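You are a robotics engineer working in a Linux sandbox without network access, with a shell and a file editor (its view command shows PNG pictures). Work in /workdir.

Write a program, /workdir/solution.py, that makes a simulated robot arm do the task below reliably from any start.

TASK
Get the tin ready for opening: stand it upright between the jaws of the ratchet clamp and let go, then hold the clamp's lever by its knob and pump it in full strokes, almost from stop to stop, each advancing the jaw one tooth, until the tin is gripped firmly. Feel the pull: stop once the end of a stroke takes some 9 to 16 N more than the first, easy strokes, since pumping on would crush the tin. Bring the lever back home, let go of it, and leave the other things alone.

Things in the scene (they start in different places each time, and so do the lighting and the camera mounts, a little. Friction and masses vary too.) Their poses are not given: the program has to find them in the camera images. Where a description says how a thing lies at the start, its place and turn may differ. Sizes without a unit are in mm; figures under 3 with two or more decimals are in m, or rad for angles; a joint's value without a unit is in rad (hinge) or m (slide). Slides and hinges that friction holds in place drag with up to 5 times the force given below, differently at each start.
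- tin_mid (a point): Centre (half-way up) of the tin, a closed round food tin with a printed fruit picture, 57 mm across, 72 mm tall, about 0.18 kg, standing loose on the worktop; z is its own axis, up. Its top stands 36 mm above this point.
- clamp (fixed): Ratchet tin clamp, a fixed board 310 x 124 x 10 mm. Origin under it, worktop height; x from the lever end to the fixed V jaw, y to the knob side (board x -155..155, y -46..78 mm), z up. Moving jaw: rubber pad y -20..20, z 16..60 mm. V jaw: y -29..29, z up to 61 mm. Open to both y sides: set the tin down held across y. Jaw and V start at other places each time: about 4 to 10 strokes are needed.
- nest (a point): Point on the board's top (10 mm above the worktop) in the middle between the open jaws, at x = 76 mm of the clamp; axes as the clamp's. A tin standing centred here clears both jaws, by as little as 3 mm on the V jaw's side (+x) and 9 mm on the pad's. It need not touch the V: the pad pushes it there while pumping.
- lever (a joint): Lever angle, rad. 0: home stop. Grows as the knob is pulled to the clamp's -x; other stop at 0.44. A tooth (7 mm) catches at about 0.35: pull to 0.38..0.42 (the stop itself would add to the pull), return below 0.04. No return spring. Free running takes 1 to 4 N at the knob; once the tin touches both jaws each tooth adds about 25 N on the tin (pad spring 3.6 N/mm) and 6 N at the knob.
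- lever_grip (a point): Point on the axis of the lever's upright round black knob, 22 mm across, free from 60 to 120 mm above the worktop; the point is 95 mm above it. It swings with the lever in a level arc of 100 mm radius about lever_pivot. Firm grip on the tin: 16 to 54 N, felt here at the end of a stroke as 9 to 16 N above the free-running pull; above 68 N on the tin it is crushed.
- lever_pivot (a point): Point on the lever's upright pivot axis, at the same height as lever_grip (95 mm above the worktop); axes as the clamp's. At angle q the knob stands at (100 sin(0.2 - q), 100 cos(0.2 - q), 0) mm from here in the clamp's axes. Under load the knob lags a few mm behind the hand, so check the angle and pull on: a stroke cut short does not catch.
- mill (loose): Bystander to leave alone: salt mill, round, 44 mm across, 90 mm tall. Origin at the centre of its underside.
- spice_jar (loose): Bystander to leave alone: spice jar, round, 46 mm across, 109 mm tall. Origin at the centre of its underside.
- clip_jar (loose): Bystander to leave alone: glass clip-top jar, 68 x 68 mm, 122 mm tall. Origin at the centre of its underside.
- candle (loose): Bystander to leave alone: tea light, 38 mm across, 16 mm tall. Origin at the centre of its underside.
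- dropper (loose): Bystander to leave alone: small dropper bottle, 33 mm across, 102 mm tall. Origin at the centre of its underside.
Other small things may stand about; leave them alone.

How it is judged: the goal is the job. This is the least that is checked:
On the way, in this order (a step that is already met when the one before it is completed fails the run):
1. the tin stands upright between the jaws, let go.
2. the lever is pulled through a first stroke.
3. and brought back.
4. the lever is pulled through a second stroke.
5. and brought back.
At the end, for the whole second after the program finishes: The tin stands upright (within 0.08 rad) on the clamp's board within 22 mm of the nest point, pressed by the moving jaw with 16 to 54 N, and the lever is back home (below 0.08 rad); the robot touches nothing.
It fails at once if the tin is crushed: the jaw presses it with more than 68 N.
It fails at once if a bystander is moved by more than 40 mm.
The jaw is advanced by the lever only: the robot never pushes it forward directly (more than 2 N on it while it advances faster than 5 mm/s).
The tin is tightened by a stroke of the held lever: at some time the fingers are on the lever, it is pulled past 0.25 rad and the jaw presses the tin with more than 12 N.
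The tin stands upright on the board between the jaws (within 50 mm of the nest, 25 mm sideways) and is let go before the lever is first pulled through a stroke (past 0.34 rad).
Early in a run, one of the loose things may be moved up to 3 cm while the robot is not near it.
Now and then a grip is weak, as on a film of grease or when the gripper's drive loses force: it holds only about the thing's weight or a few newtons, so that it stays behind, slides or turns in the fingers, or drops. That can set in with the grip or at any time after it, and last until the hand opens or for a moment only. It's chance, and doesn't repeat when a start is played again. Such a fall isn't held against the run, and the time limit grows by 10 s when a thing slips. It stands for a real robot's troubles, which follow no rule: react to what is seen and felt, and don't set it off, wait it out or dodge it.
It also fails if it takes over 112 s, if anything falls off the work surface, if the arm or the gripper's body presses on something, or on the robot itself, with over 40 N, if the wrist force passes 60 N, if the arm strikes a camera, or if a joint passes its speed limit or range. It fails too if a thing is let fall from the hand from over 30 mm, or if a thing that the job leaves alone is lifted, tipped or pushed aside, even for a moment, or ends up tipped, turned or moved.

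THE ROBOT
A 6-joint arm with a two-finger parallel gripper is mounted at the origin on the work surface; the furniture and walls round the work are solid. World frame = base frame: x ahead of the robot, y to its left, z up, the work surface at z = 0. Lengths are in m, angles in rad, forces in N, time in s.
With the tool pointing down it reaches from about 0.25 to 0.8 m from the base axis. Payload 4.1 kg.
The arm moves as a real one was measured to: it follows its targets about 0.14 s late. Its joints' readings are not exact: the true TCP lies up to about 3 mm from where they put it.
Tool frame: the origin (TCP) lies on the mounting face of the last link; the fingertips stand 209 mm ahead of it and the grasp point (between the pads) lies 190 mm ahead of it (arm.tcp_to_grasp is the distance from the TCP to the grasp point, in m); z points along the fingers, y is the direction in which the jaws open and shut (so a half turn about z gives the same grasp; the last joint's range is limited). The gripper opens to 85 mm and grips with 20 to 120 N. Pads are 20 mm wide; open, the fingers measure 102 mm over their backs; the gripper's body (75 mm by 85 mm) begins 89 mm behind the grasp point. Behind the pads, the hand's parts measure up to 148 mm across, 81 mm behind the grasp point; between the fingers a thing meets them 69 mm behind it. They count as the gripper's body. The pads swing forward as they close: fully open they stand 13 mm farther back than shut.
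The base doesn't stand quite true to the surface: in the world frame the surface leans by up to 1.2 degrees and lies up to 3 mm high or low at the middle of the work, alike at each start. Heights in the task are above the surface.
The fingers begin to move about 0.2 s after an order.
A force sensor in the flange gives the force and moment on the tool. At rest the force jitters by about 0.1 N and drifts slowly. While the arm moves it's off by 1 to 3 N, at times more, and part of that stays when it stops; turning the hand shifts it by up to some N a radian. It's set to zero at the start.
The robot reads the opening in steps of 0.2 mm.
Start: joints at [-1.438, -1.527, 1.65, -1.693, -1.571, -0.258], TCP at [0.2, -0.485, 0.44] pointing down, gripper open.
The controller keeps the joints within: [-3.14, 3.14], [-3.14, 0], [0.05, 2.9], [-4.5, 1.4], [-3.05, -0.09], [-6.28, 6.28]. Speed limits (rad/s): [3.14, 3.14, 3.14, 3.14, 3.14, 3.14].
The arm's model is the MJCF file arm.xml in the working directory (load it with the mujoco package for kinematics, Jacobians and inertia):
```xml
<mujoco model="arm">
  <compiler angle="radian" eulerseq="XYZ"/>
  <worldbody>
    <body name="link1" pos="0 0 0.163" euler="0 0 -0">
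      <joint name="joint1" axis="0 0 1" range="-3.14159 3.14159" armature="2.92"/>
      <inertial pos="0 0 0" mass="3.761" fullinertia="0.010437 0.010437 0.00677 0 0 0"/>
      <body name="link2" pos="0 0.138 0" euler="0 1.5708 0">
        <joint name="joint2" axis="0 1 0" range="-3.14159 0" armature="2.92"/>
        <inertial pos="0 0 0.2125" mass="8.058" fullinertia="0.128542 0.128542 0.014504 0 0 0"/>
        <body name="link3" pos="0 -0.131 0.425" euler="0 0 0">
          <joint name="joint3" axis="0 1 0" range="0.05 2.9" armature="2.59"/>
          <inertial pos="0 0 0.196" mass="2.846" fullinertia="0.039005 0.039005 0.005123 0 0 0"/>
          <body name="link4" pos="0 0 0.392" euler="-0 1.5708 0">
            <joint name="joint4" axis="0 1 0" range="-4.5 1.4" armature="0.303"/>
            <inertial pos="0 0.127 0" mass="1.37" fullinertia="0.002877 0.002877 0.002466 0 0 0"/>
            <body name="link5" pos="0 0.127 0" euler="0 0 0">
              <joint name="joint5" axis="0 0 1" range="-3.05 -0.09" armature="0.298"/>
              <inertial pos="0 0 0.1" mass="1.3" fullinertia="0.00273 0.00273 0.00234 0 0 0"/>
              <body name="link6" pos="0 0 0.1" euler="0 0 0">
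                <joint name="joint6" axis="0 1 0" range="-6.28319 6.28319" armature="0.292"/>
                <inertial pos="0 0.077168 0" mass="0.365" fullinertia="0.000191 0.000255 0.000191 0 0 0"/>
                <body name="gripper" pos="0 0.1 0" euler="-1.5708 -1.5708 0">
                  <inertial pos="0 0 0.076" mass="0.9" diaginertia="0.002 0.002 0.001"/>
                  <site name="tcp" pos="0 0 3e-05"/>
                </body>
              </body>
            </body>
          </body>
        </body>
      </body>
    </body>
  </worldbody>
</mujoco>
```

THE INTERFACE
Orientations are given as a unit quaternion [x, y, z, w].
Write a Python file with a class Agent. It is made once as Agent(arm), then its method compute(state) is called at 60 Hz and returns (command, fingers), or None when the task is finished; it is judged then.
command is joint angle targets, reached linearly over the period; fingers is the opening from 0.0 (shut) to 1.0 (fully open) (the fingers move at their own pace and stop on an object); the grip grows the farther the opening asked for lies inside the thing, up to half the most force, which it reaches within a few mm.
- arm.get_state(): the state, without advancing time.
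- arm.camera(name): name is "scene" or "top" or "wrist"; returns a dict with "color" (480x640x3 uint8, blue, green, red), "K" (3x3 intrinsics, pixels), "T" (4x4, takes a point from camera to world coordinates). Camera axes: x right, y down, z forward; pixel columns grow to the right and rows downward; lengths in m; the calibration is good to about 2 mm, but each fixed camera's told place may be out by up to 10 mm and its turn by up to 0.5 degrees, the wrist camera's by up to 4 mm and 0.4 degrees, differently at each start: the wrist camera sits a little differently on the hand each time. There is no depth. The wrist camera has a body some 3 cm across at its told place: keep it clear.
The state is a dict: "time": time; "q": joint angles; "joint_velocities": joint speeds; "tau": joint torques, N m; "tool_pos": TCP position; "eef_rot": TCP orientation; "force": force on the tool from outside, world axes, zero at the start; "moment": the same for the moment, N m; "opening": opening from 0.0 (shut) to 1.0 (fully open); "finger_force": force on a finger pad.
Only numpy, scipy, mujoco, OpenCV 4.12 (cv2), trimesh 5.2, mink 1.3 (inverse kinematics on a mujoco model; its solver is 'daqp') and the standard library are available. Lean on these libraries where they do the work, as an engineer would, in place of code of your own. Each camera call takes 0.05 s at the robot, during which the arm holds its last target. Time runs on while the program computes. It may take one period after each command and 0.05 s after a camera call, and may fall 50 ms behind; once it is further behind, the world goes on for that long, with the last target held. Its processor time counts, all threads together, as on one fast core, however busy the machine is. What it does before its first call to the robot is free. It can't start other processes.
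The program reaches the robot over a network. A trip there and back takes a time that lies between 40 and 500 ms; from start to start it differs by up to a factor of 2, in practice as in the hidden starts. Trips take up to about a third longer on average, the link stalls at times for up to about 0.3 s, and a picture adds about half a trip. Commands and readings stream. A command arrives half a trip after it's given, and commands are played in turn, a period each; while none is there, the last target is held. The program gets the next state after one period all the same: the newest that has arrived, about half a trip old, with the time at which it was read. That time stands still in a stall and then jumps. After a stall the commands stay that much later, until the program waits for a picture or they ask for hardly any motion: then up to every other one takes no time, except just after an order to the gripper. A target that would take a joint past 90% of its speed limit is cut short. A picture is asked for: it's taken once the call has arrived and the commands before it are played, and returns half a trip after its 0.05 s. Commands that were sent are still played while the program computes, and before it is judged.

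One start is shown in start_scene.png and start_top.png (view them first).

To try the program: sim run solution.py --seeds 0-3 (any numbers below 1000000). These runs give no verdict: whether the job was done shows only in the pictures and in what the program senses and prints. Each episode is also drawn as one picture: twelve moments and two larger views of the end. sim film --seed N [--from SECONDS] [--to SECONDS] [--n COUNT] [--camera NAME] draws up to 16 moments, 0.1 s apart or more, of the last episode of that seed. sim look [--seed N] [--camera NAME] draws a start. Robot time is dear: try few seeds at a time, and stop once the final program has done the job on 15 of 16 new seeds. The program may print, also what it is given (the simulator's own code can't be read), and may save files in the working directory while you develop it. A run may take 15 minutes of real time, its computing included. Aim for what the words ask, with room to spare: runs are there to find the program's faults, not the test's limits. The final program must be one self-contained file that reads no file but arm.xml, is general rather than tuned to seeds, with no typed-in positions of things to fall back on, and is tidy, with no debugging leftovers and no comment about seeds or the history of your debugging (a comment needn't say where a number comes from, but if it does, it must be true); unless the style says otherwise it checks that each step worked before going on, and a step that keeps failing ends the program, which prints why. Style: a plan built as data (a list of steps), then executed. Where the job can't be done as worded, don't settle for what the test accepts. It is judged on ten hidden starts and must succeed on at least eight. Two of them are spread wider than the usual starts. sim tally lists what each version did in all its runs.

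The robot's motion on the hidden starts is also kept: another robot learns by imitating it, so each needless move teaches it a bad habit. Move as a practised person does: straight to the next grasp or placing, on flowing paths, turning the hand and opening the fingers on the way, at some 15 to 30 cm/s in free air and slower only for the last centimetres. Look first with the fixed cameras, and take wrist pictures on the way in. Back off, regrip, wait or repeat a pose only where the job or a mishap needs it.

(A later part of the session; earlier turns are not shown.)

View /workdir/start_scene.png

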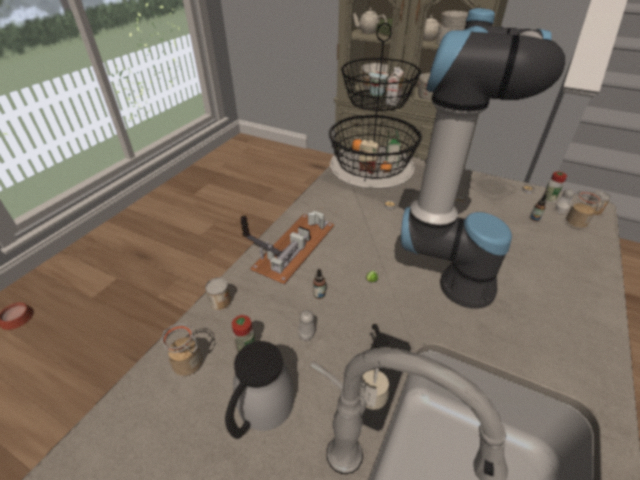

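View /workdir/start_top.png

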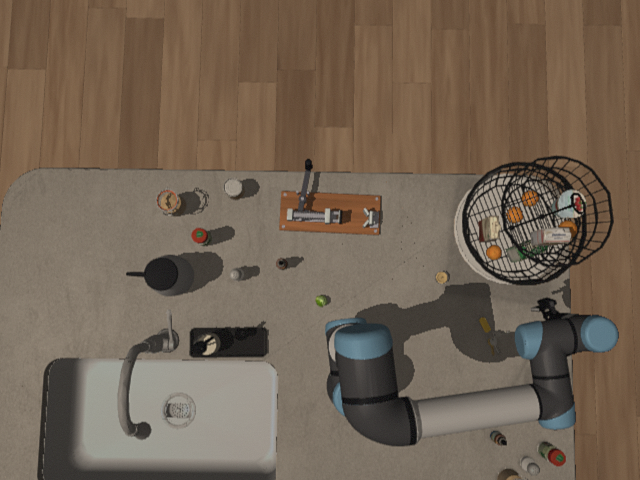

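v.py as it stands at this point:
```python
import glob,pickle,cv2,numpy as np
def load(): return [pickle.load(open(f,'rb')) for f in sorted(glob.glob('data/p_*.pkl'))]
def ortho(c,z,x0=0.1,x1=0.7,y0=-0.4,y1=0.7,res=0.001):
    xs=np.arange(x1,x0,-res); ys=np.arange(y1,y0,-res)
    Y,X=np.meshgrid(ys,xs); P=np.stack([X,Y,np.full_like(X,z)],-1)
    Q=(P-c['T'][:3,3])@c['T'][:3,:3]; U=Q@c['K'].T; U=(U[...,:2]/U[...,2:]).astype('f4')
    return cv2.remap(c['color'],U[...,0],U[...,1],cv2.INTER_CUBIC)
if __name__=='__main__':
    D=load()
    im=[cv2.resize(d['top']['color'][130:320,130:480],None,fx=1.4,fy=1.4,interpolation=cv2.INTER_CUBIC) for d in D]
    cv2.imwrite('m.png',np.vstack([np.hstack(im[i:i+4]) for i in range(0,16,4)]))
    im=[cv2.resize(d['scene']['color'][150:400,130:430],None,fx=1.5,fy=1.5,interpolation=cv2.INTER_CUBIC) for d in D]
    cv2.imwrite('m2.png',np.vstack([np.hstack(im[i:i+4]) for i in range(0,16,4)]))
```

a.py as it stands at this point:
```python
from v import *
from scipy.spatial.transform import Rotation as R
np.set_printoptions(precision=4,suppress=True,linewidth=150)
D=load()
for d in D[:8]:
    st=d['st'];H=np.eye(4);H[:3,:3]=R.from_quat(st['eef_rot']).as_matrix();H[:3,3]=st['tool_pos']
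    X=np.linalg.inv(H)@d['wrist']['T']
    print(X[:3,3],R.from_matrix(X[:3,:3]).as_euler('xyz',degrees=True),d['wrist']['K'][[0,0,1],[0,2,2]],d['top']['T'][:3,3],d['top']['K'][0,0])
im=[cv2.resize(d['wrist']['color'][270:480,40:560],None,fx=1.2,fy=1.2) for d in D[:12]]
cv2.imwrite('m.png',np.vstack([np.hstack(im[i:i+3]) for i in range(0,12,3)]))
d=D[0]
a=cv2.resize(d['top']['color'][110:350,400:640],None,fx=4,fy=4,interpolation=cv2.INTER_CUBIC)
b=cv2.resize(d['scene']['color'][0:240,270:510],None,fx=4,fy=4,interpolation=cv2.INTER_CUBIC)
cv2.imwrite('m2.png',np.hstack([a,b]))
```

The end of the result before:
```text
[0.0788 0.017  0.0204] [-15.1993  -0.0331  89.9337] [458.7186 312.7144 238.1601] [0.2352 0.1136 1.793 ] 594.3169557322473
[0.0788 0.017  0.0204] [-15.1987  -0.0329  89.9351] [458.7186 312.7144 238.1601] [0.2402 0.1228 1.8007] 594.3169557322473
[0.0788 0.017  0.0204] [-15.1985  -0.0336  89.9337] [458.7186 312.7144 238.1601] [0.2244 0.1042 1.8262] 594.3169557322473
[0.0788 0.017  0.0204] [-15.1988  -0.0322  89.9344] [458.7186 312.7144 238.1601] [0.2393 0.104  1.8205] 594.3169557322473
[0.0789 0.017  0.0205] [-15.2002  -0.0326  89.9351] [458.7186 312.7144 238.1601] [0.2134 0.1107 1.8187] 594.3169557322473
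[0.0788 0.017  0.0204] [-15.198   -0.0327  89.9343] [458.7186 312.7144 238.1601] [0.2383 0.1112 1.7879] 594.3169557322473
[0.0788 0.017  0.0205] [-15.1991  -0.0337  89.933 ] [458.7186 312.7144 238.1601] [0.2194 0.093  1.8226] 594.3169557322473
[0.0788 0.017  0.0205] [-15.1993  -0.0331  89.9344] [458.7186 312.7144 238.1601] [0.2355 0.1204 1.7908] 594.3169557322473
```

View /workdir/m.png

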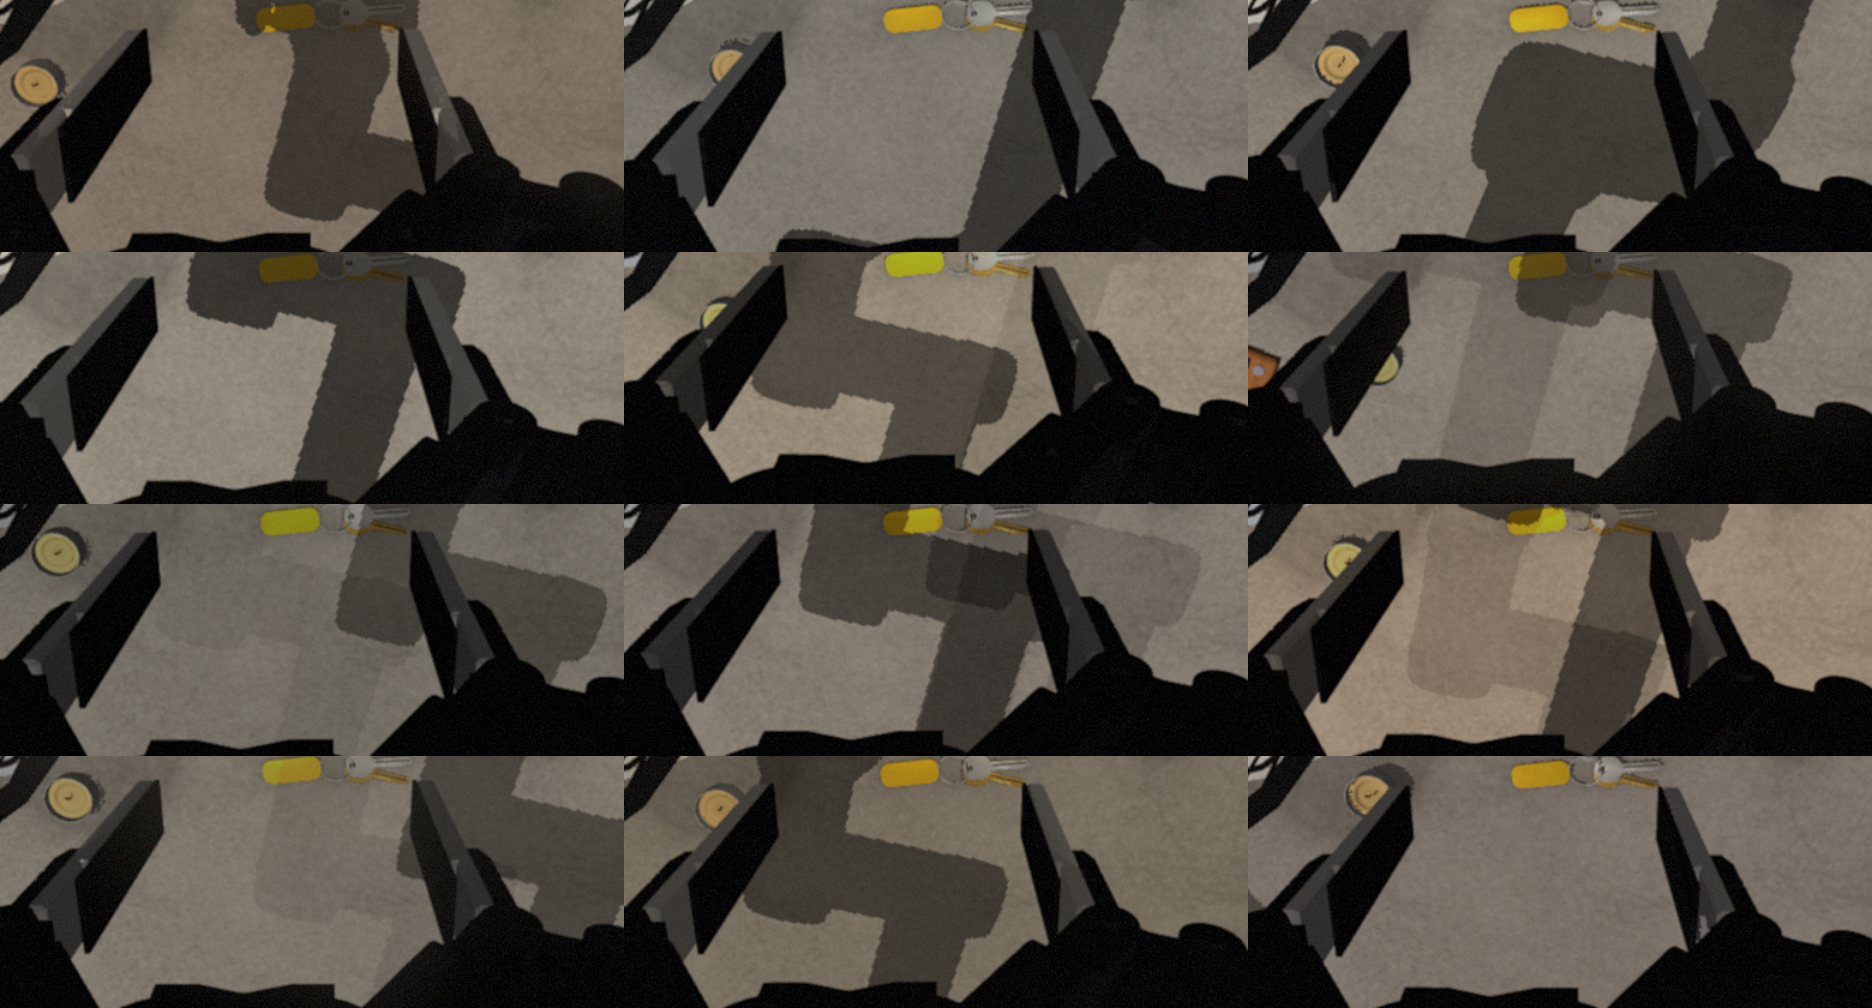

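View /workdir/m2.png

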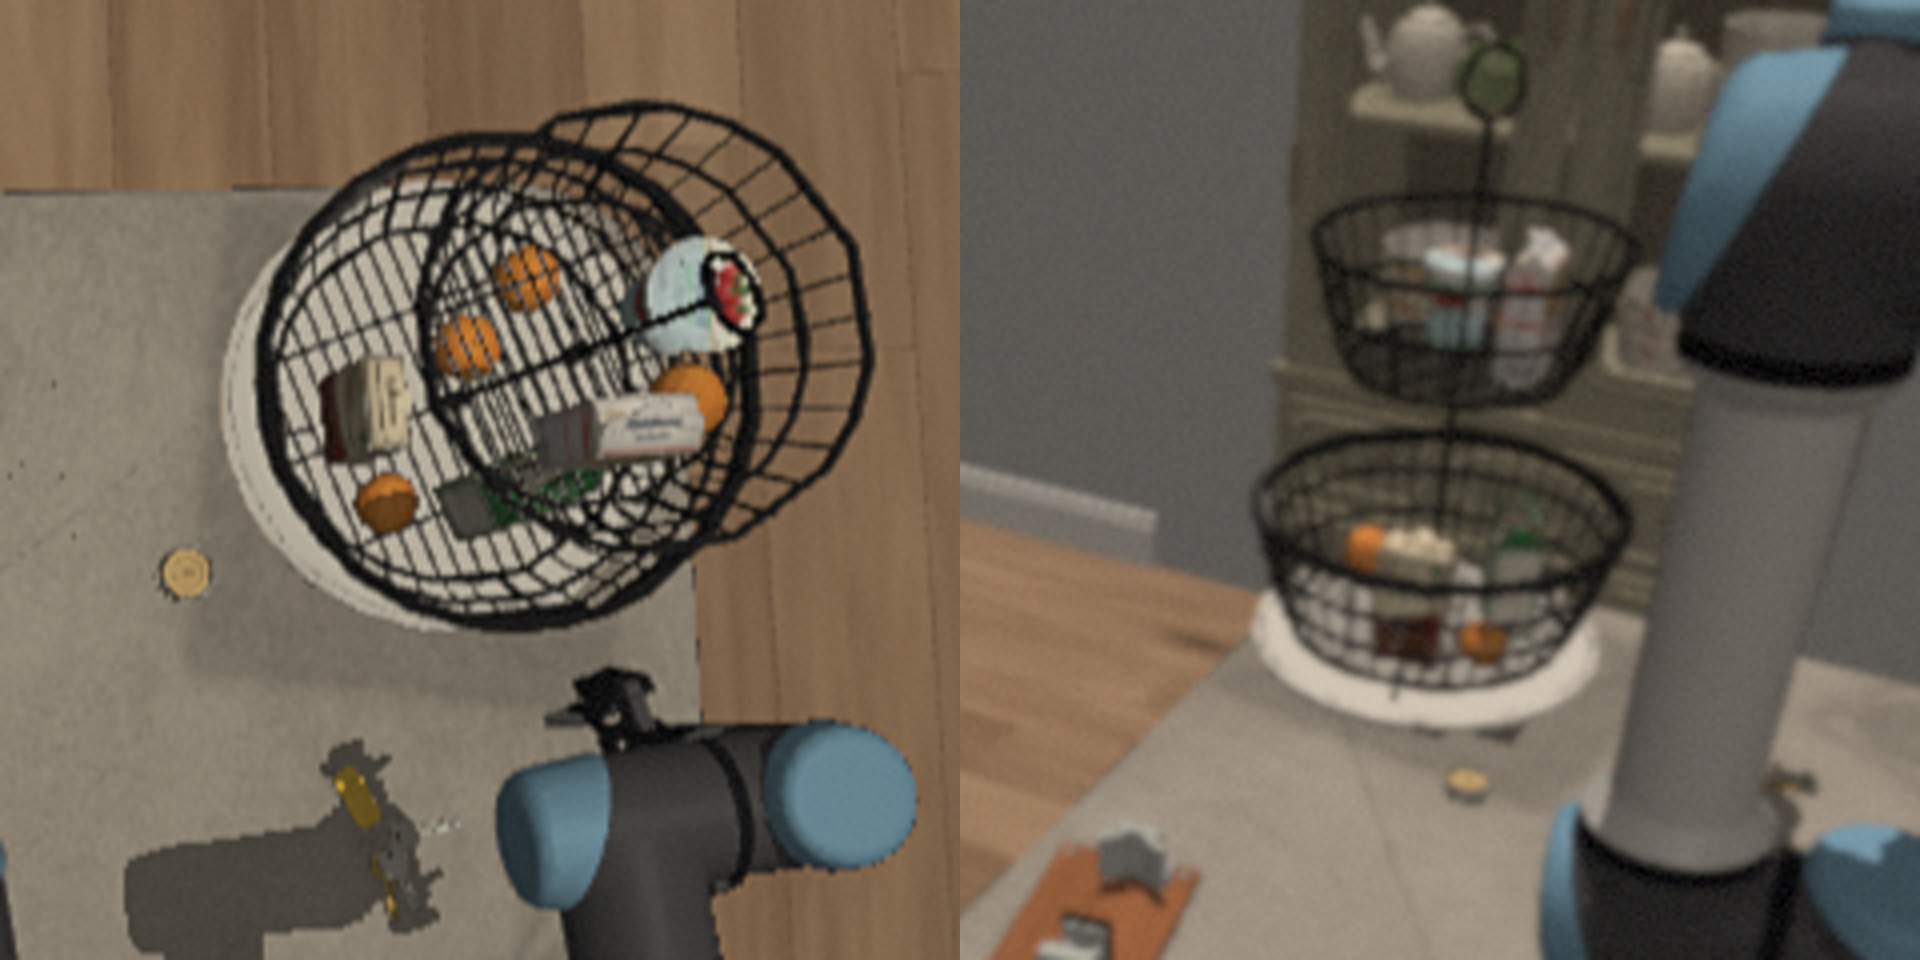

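```bash
cd /workdir; cat > a.py <<'E'
from v import *
np.set_printoptions(precision=4,suppress=True,linewidth=150)
D=load(); d=D[0]
def ray(c,u): 
    r=c['T'][:3,:3]@np.linalg.solve(c['K'],[*u,1]); return c['T'][:3,3],r/np.linalg.norm(r)
def tri(a,b):
    (o,r),(p,s)=ray(d['top'],a),ray(d['scene'],b); t=np.linalg.lstsq(np.c_[r,-s],p-o,rcond=None)[0]; return o+t[0]*r,p+t[1]*s
T=lambda u,v:(400+u/4,110+v/4); S=lambda u,v:(270+(u-960)/4,v/4)
print('ring',tri(T(733,292),S(1493,80)))
print('upper',tri(T(645,326),S(1476,240)))
print('lower',tri(T(510,380),S(1443,510)))
def at(c,u,z):
    o,r=ray(c,u); return o+r*(z-o[2])/r[2]
print(at(d['top'],T(645,550),.43),at(d['top'],T(420,320),.43),at(d['top'],T(510,630),.2),at(d['top'],T(260,380),.2))
k=lambda u,v:(130+u/1.4,130+v/1.4); s=lambda u,v:(130+u/1.5,150+v/1.5)
print('kettle',tri(k(41,195),s(204,312)), at(d['top'],k(65,195),.2))
print('tin',tri(k(135,91),s(164,205)),'knob',tri(k(214,33),s(169,107)))
print('spice',tri(k(93,142),s(183,251)))
for d in D[:16]: print(d['scene']['T'][:3,3])
E
python3 a.py
```

```text
ring (array([ 0.4641, -0.4628,  0.5122]), array([ 0.4726, -0.46  ,  0.5125]))
upper (array([ 0.4656, -0.4621,  0.3944]), array([ 0.4719, -0.46  ,  0.3946]))
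lower (array([ 0.4687, -0.464 ,  0.1561]), array([ 0.4751, -0.4619,  0.1562]))
[ 0.3295 -0.4397  0.43  ] [ 0.4658 -0.3169  0.43  ] [ 0.2934 -0.4393  0.2   ] [ 0.4656 -0.2792  0.2   ]
kettle (array([0.3088, 0.5548, 0.1706]), array([0.3128, 0.557 , 0.1714])) [0.3066 0.5009 0.2   ]
tin (array([0.5254, 0.3854, 0.0812]), array([0.526 , 0.3858, 0.0814])) knob (array([0.6345, 0.2168, 0.1262]), array([0.6379, 0.2191, 0.1272]))
spice (array([0.4163, 0.4647, 0.1186]), array([0.4201, 0.4671, 0.1195]))
[0.0285 0.8458 0.7951]
[0.0105 0.8262 0.796 ]
[0.0045 0.8292 0.8005]
[0.0153 0.8418 0.8052]
[0.0194 0.8564 0.7957]
[0.0211 0.8514 0.8202]
[0.0288 0.8575 0.821 ]
[-0.0044  0.8362  0.7902]
[-0.0023  0.8481  0.8132]
[0.0047 0.8606 0.7945]
[-0.0026  0.851   0.7935]
[-0.0032  0.8511  0.8136]
[0.0259 0.8447 0.8079]
[0.0131 0.8473 0.7959]
[0.0151 0.845  0.7923]
[-0.0093  0.84    0.7883]
```

```bash
cd /workdir; cat > a.py <<'E'
from v import *
D=load()
np.set_printoptions(precision=2,suppress=True,linewidth=150)
out=[];o2=[]
for d in D:
    o=ortho(d['top'],0.072,0.15,0.75,-0.3,0.75,0.002).astype('f4')+1
    bg=np.median(o[100:250].reshape(-1,3),0); L=np.log(o/bg)
    out.append(np.clip((L[...,2]-L[...,1])*400,0,255)); o2.append(np.clip(128+L.min(2)*250,0,255)); print(bg)
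g=lambda im:np.vstack([np.hstack(im[i:i+4]) for i in range(0,16,4)])
cv2.imwrite('m.png',g(out));cv2.imwrite('m2.png',g(o2))
E
python3 a.py
```

View /workdir/m.png

View /workdir/m2.png

```text
[114. 129. 139.]
[123. 133. 140.]
[123. 135. 144.]
[125. 133. 140.]
[131. 146. 158.]
[138. 151. 160.]
[120. 128. 135.]
[118. 128. 134.]
[133. 152. 167.]
[127. 138. 146.]
[124. 137. 148.]
[114. 123. 130.]
[132. 142. 148.]
[122. 132. 137.]
[126. 137. 147.]
[138. 151. 160.]
[ WARN:0@0.817] global loadsave.cpp:1063 imwrite_ Unsupported depth image for selected encoder is fallbacked to CV_8U.
```

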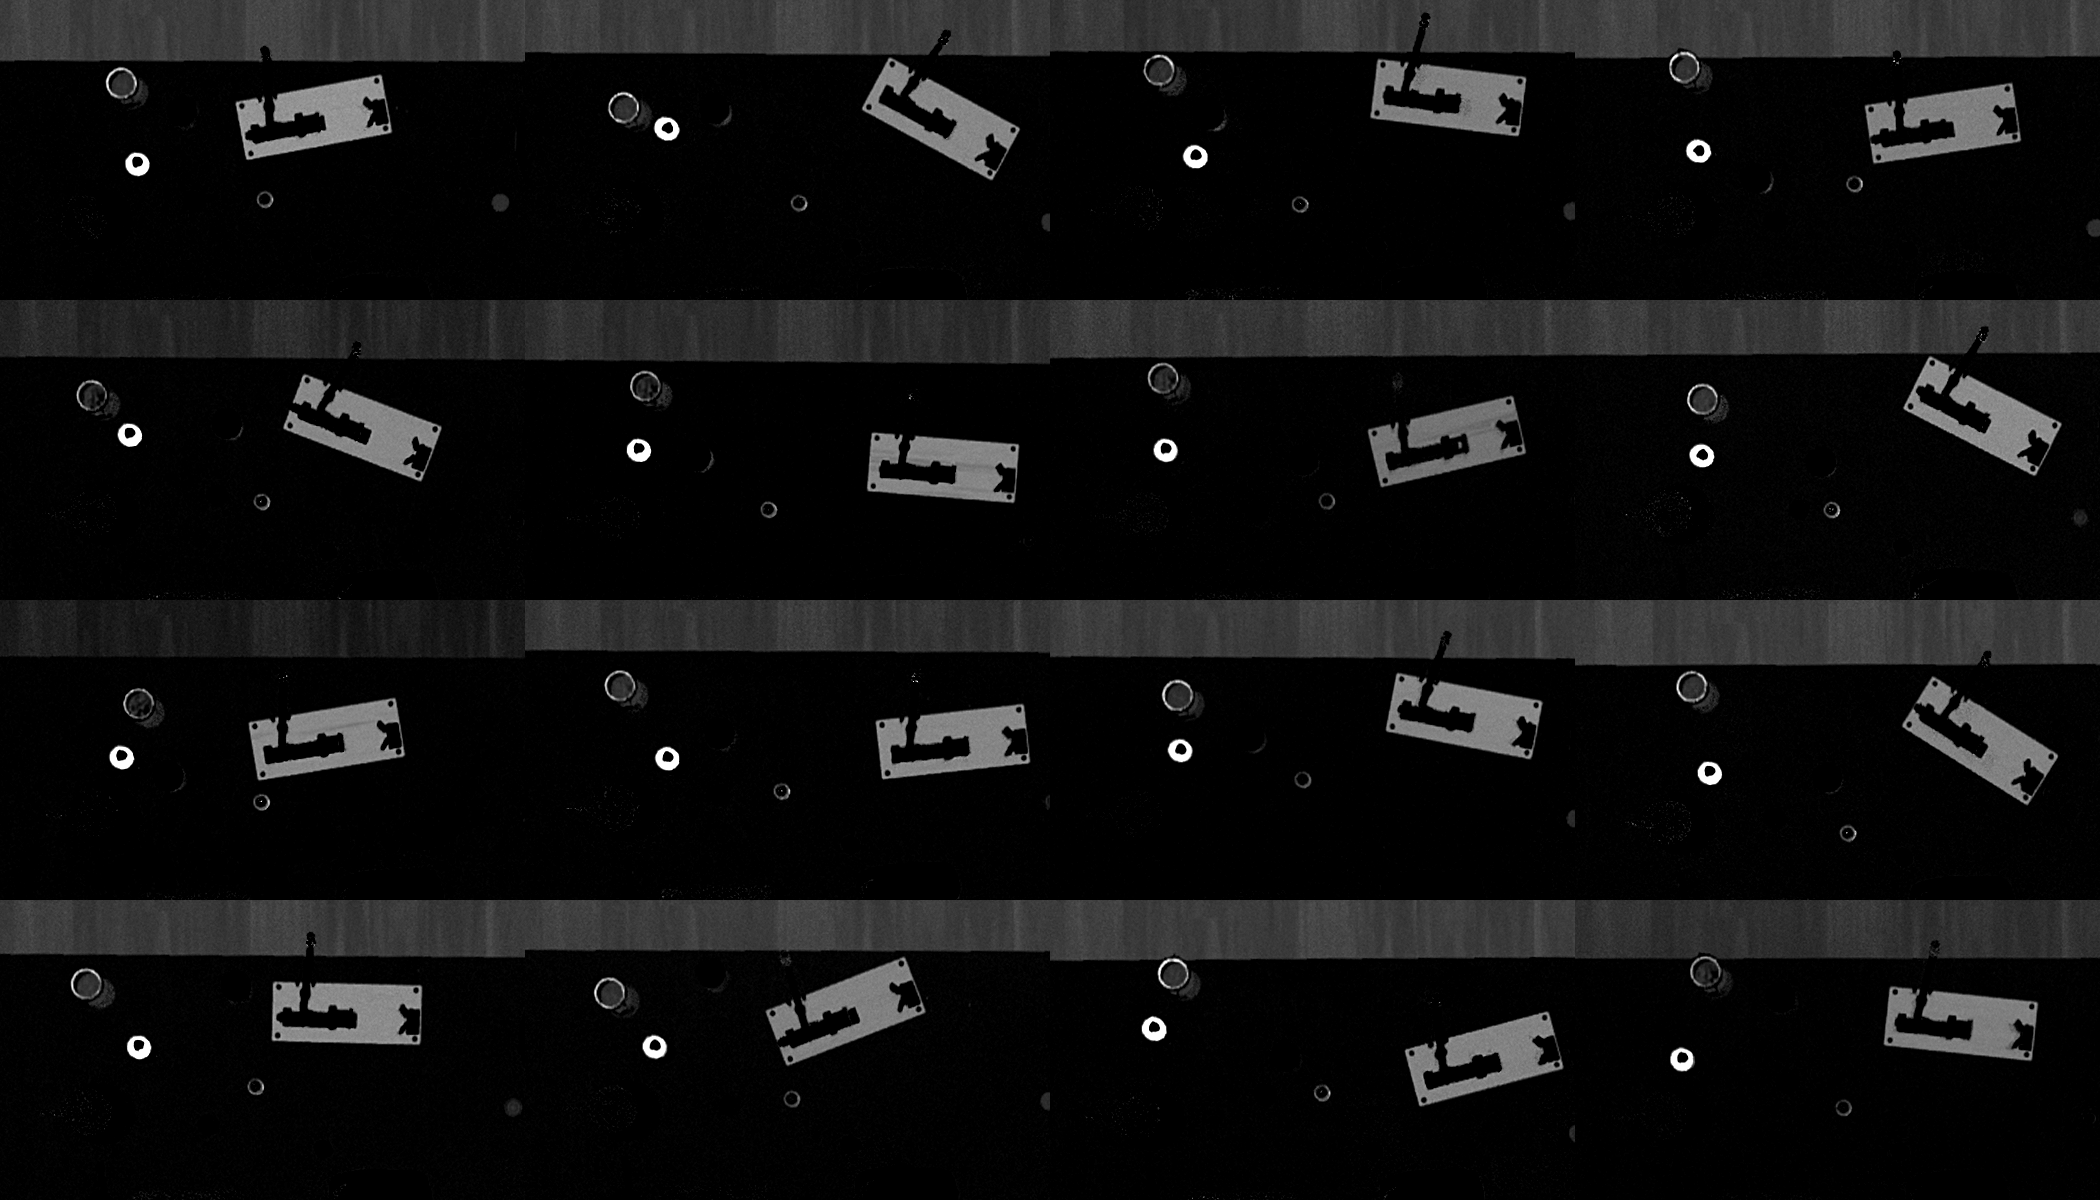

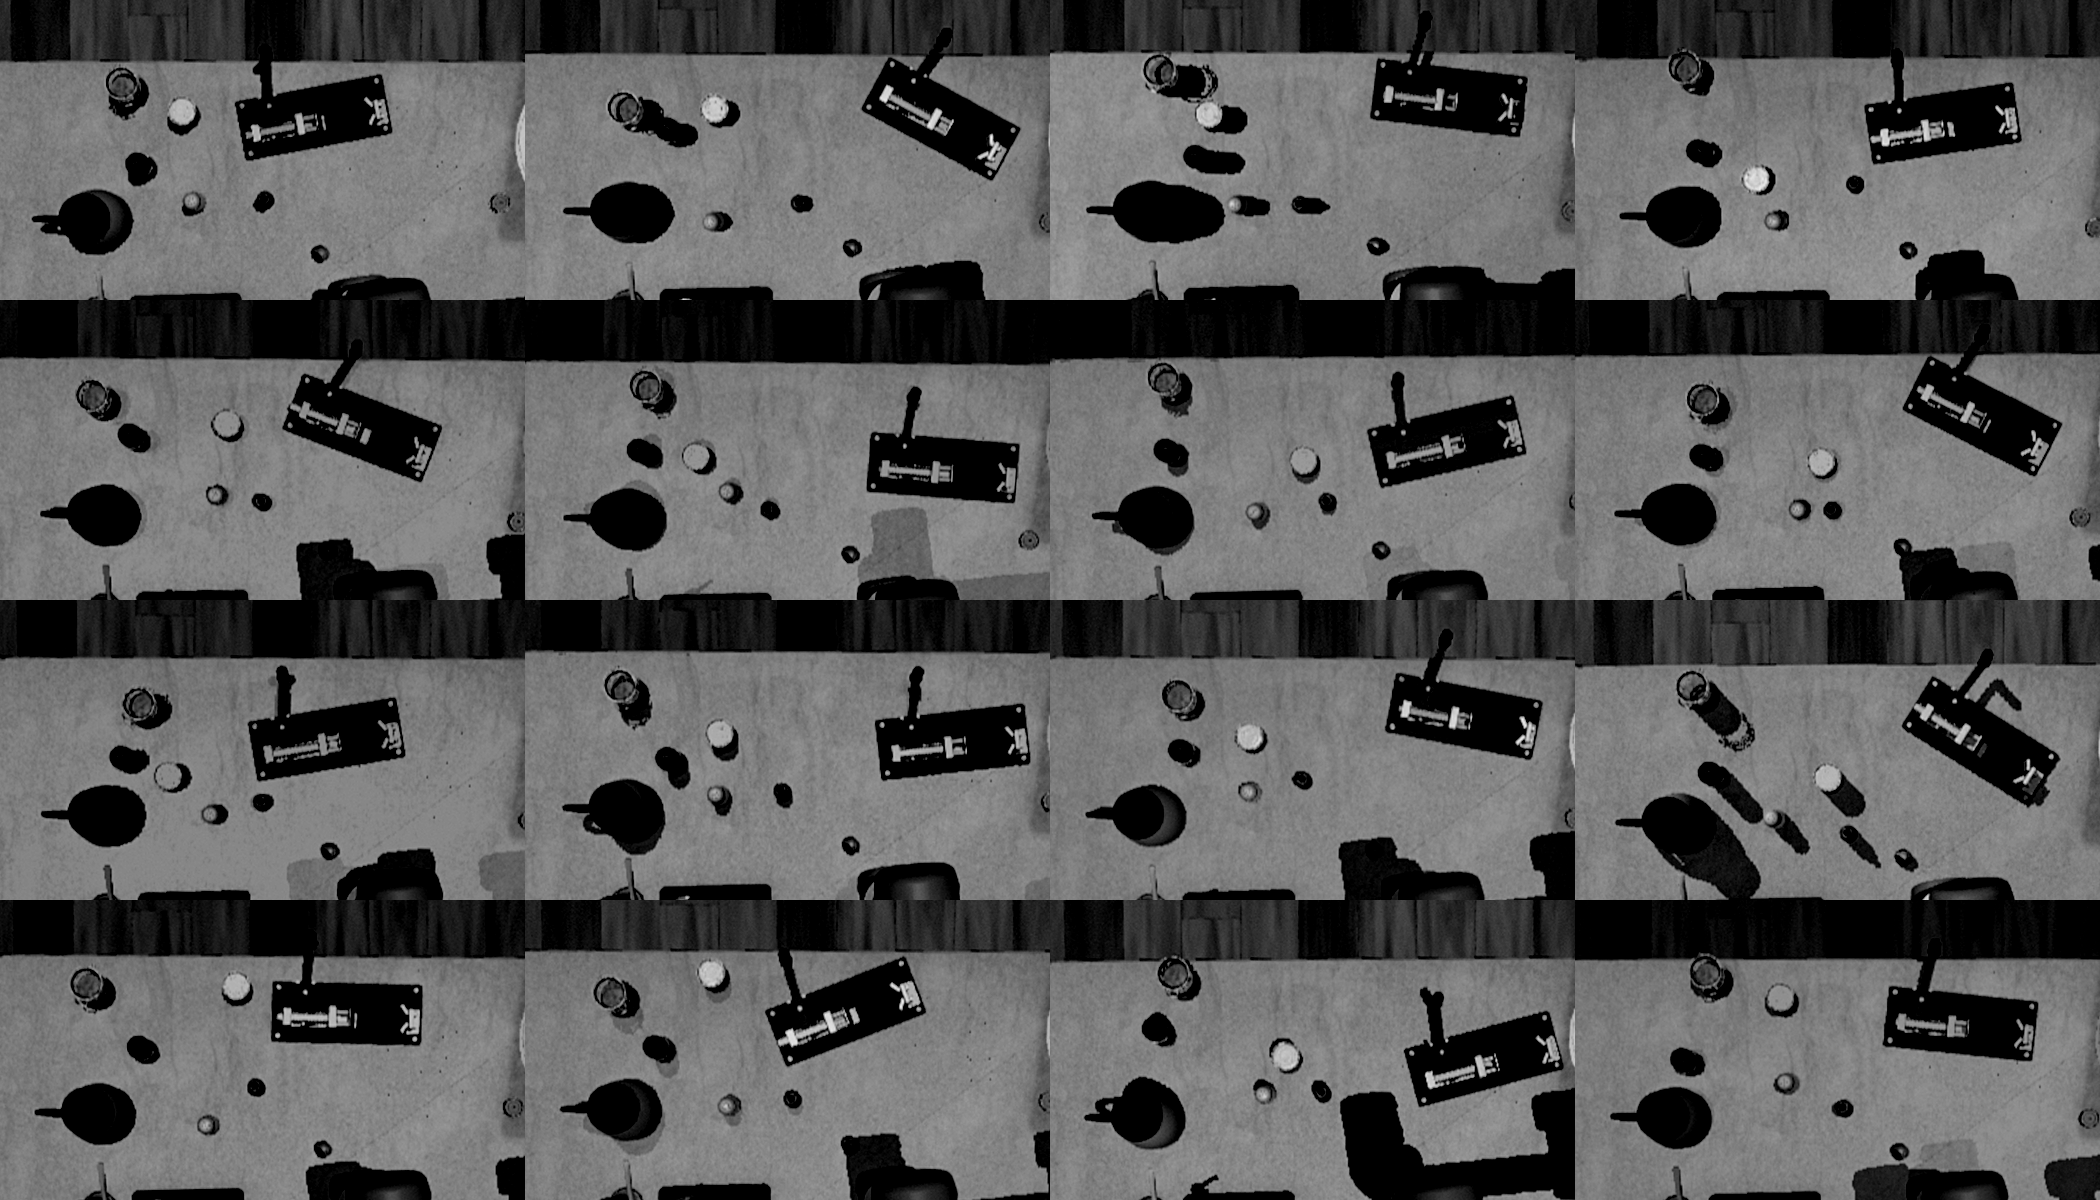

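```bash
cd /workdir; cat > lib.py <<'E'
import cv2, mujoco, numpy as np
from scipy.spatial.transform import Rotation
cv2.setNumThreads(1)
DT=1/60
def rot_z(a):
    c,s=np.cos(a),np.sin(a); return np.array([[c,-s,0],[s,c,0],[0,0,1.]])
DOWN=np.diag([1.,-1,-1])
class Kin:
    def __init__(s):
        s.m=mujoco.MjModel.from_xml_path('arm.xml'); s.d=mujoco.MjData(s.m); s.J=np.zeros((6,6))
    def fk(s,q):
        s.d.qpos[:]=q; mujoco.mj_kinematics(s.m,s.d); return s.d.site_xpos[0].copy(), s.d.site_xmat[0].reshape(3,3).copy()
    def ik(s,p,R,q):
        for _ in range(20):
            p0,R0=s.fk(q); e=np.r_[p-p0,cv2.Rodrigues(R@R0.T)[0].ravel()]
            if np.abs(e).max()<2e-5: break
            mujoco.mj_comPos(s.m,s.d); mujoco.mj_jacSite(s.m,s.d,s.J[:3],s.J[3:],0)
            q=q+np.linalg.solve(s.J.T@s.J+1e-6*np.eye(6),s.J.T@e)
        return q
def project(c,P):
    U=((P-c['T'][:3,3])@c['T'][:3,:3])@c['K'].T; return U[...,:2]/U[...,2:]
def on_level(c,uv,z):
    uv=np.asarray(uv,float); r=np.concatenate([uv,np.ones_like(uv[...,:1])],-1)@(c['T'][:3,:3]@np.linalg.inv(c['K'])).T
    return c['T'][:3,3]+r*((z-c['T'][2,3])/r[...,2:])
def redness(img):
    f=cv2.GaussianBlur(img,(0,0),.7).astype('f4')+3; return np.log(f[...,2]/f[...,1])
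def coarse_clamp(c):
    r=redness(c['color']); m=(r-np.median(r[200:330,150:450])>.26).astype('u1')
    best=None
    for k in cv2.findContours(cv2.morphologyEx(m,cv2.MORPH_CLOSE,np.ones((3,3))),cv2.RETR_EXTERNAL,cv2.CHAIN_APPROX_NONE)[0]:
        if len(k)<100: continue
        P=on_level(c,k[:,0],.01)[:,:2]; ctr,(w,h),a=cv2.minAreaRect(P.astype('f4'))
        if w<h: w,h,a=h,w,a+90
        e=abs(w-.31)+abs(h-.124)
        if best is None or e<best[0]: best=e,np.array(ctr),np.radians(a)
    e,ctr,a=best
    if np.sin(a)>0: a-=np.pi
    return np.r_[ctr,0]-rot_z(a)@[0,.016,0],a
def coarse_tin(c):
    g=np.log(c['color'].astype('f4').min(2)+3); bg=np.median(g[200:330,150:450])
    k=cv2.getStructuringElement(cv2.MORPH_ELLIPSE,(17,17)).astype('f4')
    s=cv2.filter2D(np.clip(g-bg,-.1,.25),-1,k/k.sum())
    s[:150]=-1;s[300:]=-1;s[:,420:]=-1
    v,u=np.unravel_index(s.argmax(),s.shape); return on_level(c,[u,v],.072)
def blend(start,legs,ramp=.5):
    pts=[np.array(start,float)];T=[0]
    for p,v in legs:
        p=np.array(p,float); d=p-pts[-1]; T.append(T[-1]+max(np.linalg.norm(d[:3])/v,np.abs(d[3:]).max()/1.3,.05)); pts.append(p)
    n=int(ramp/DT); w=np.hanning(n+2)[1:-1]; w/=w.sum()
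    t=np.arange(-n+2,int(T[-1]/DT)+n+1)*DT; pts=np.array(pts)
    return np.stack([np.convolve(np.interp(t,T,pts[:,i]),w,'valid') for i in range(pts.shape[1])],1)
class Base:
    def __init__(s,arm):
        s.arm=arm; s.k=Kin(); s.g=s.run(); s.f=1.; s.q=None; s.log=[]
    def compute(s,st):
        s.st=st
        if s.q is None:
            s.q=np.array(st['q']); p,R=s.k.fk(s.q); s.pose=np.r_[p+R[:,2]*.19,np.arctan2(R[1,0],R[0,0])]
        p,R=s.k.fk(st['q']); s.now=p+R[:,2]*.19
        s.log.append(np.r_[st['time'],s.pose,s.now,st['force'],st['moment'],st['opening'],st['finger_force'],s.f])
        try: next(s.g)
        except StopIteration: return None
        return s.q,s.f
    def set(s,p):
        s.pose=np.array(p); R=rot_z(p[3])@DOWN; s.q=s.k.ik(p[:3]-R[:,2]*.19,R,s.q)
    def move(s,*legs,ramp=.5):
        for p in blend(s.pose,legs,ramp): s.set(p); yield
    def wait(s,t):
        for _ in range(int(t/DT)): yield
E
cat > ex1.py <<'E'
import pickle,time
class Agent(Base):
    def snap(s,name,cams=('wrist',),w=.25):
        yield from s.wait(w)
        for c in cams: s.pics[name+'_'+c]=dict(s.arm.camera(c),st=s.arm.get_state(),pose=s.pose)
    def run(s):
        s.pics={}
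        yield from s.snap('start',('top','wrist','scene'),0)
        top=s.pics['start_top']; o,a=coarse_clamp(top); t=coarse_tin(top); print(o,a,t); R=rot_z(a)
        nest=o+R@[.076,0,0]
        yield from s.move(([.24,-.22,.25,a],.3),([*nest[:2],.2,a],.3))
        yield from s.snap('nest200')
        yield from s.move(([*nest[:2],.14,a],.3))
        yield from s.snap('nest140')
        kn=o+R@[-.075,.15,0]
        yield from s.move(([*nest[:2],.18,a],.3),([*kn[:2],.18,a-np.pi/2],.3))
        yield from s.snap('knob180')
        yield from s.move(([*t[:2],.17,a],.3))
        yield from s.snap('tin170a',w=0)
        yield from s.snap('tin170')
        yield from s.move(([*t[:2],.145,a],.3))
        yield from s.snap('tin145')
        pickle.dump(dict(pics=s.pics,log=np.array(s.log),o=o,a=a,t=t),open(f'data/e_{time.time():.3f}.pkl','wb'))
E
cat lib.py ex1.py > explore.py; sim run explore.py --seeds 0-1
cat > a.py <<'E'
from v import *
E=[pickle.load(open(f,'rb')) for f in sorted(glob.glob('data/e_*.pkl'))]
im=[[e['pics'][k+'_wrist']['color'] for k in ('nest200','nest140','knob180','tin170a','tin170','tin145')] for e in E[-2:]]
cv2.imwrite('m.png',np.vstack([np.hstack(i[j:j+3]) for i in im for j in (0,3)]))
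E
python3 a.py
```

View /workdir/m.png

```text
seed 0: ran (12.92 s)
  peaks (forces smoothed over 0.04 s; joint_speed as a share of its limit): {'wrist_N': 1.26, 'joint_speed': 0.48}
  printed:
    [ 0.50876842 -0.08018391  0.        ] -2.068443862571891 [0.53391696 0.37226411 0.072     ]
seed 1: ran (12.72 s)
  peaks (forces smoothed over 0.04 s; joint_speed as a share of its limit): {'wrist_N': 1.21, 'joint_speed': 0.49}
  printed:
    [0.51028647 0.12073562 0.        ] -1.3843771976629786 [0.52696515 0.38812916 0.072     ]
seed 0 drawn, picture: /workdir/pics/film_18_0.png
seed 1 drawn, picture: /workdir/pics/film_18_1.png
2 run
```

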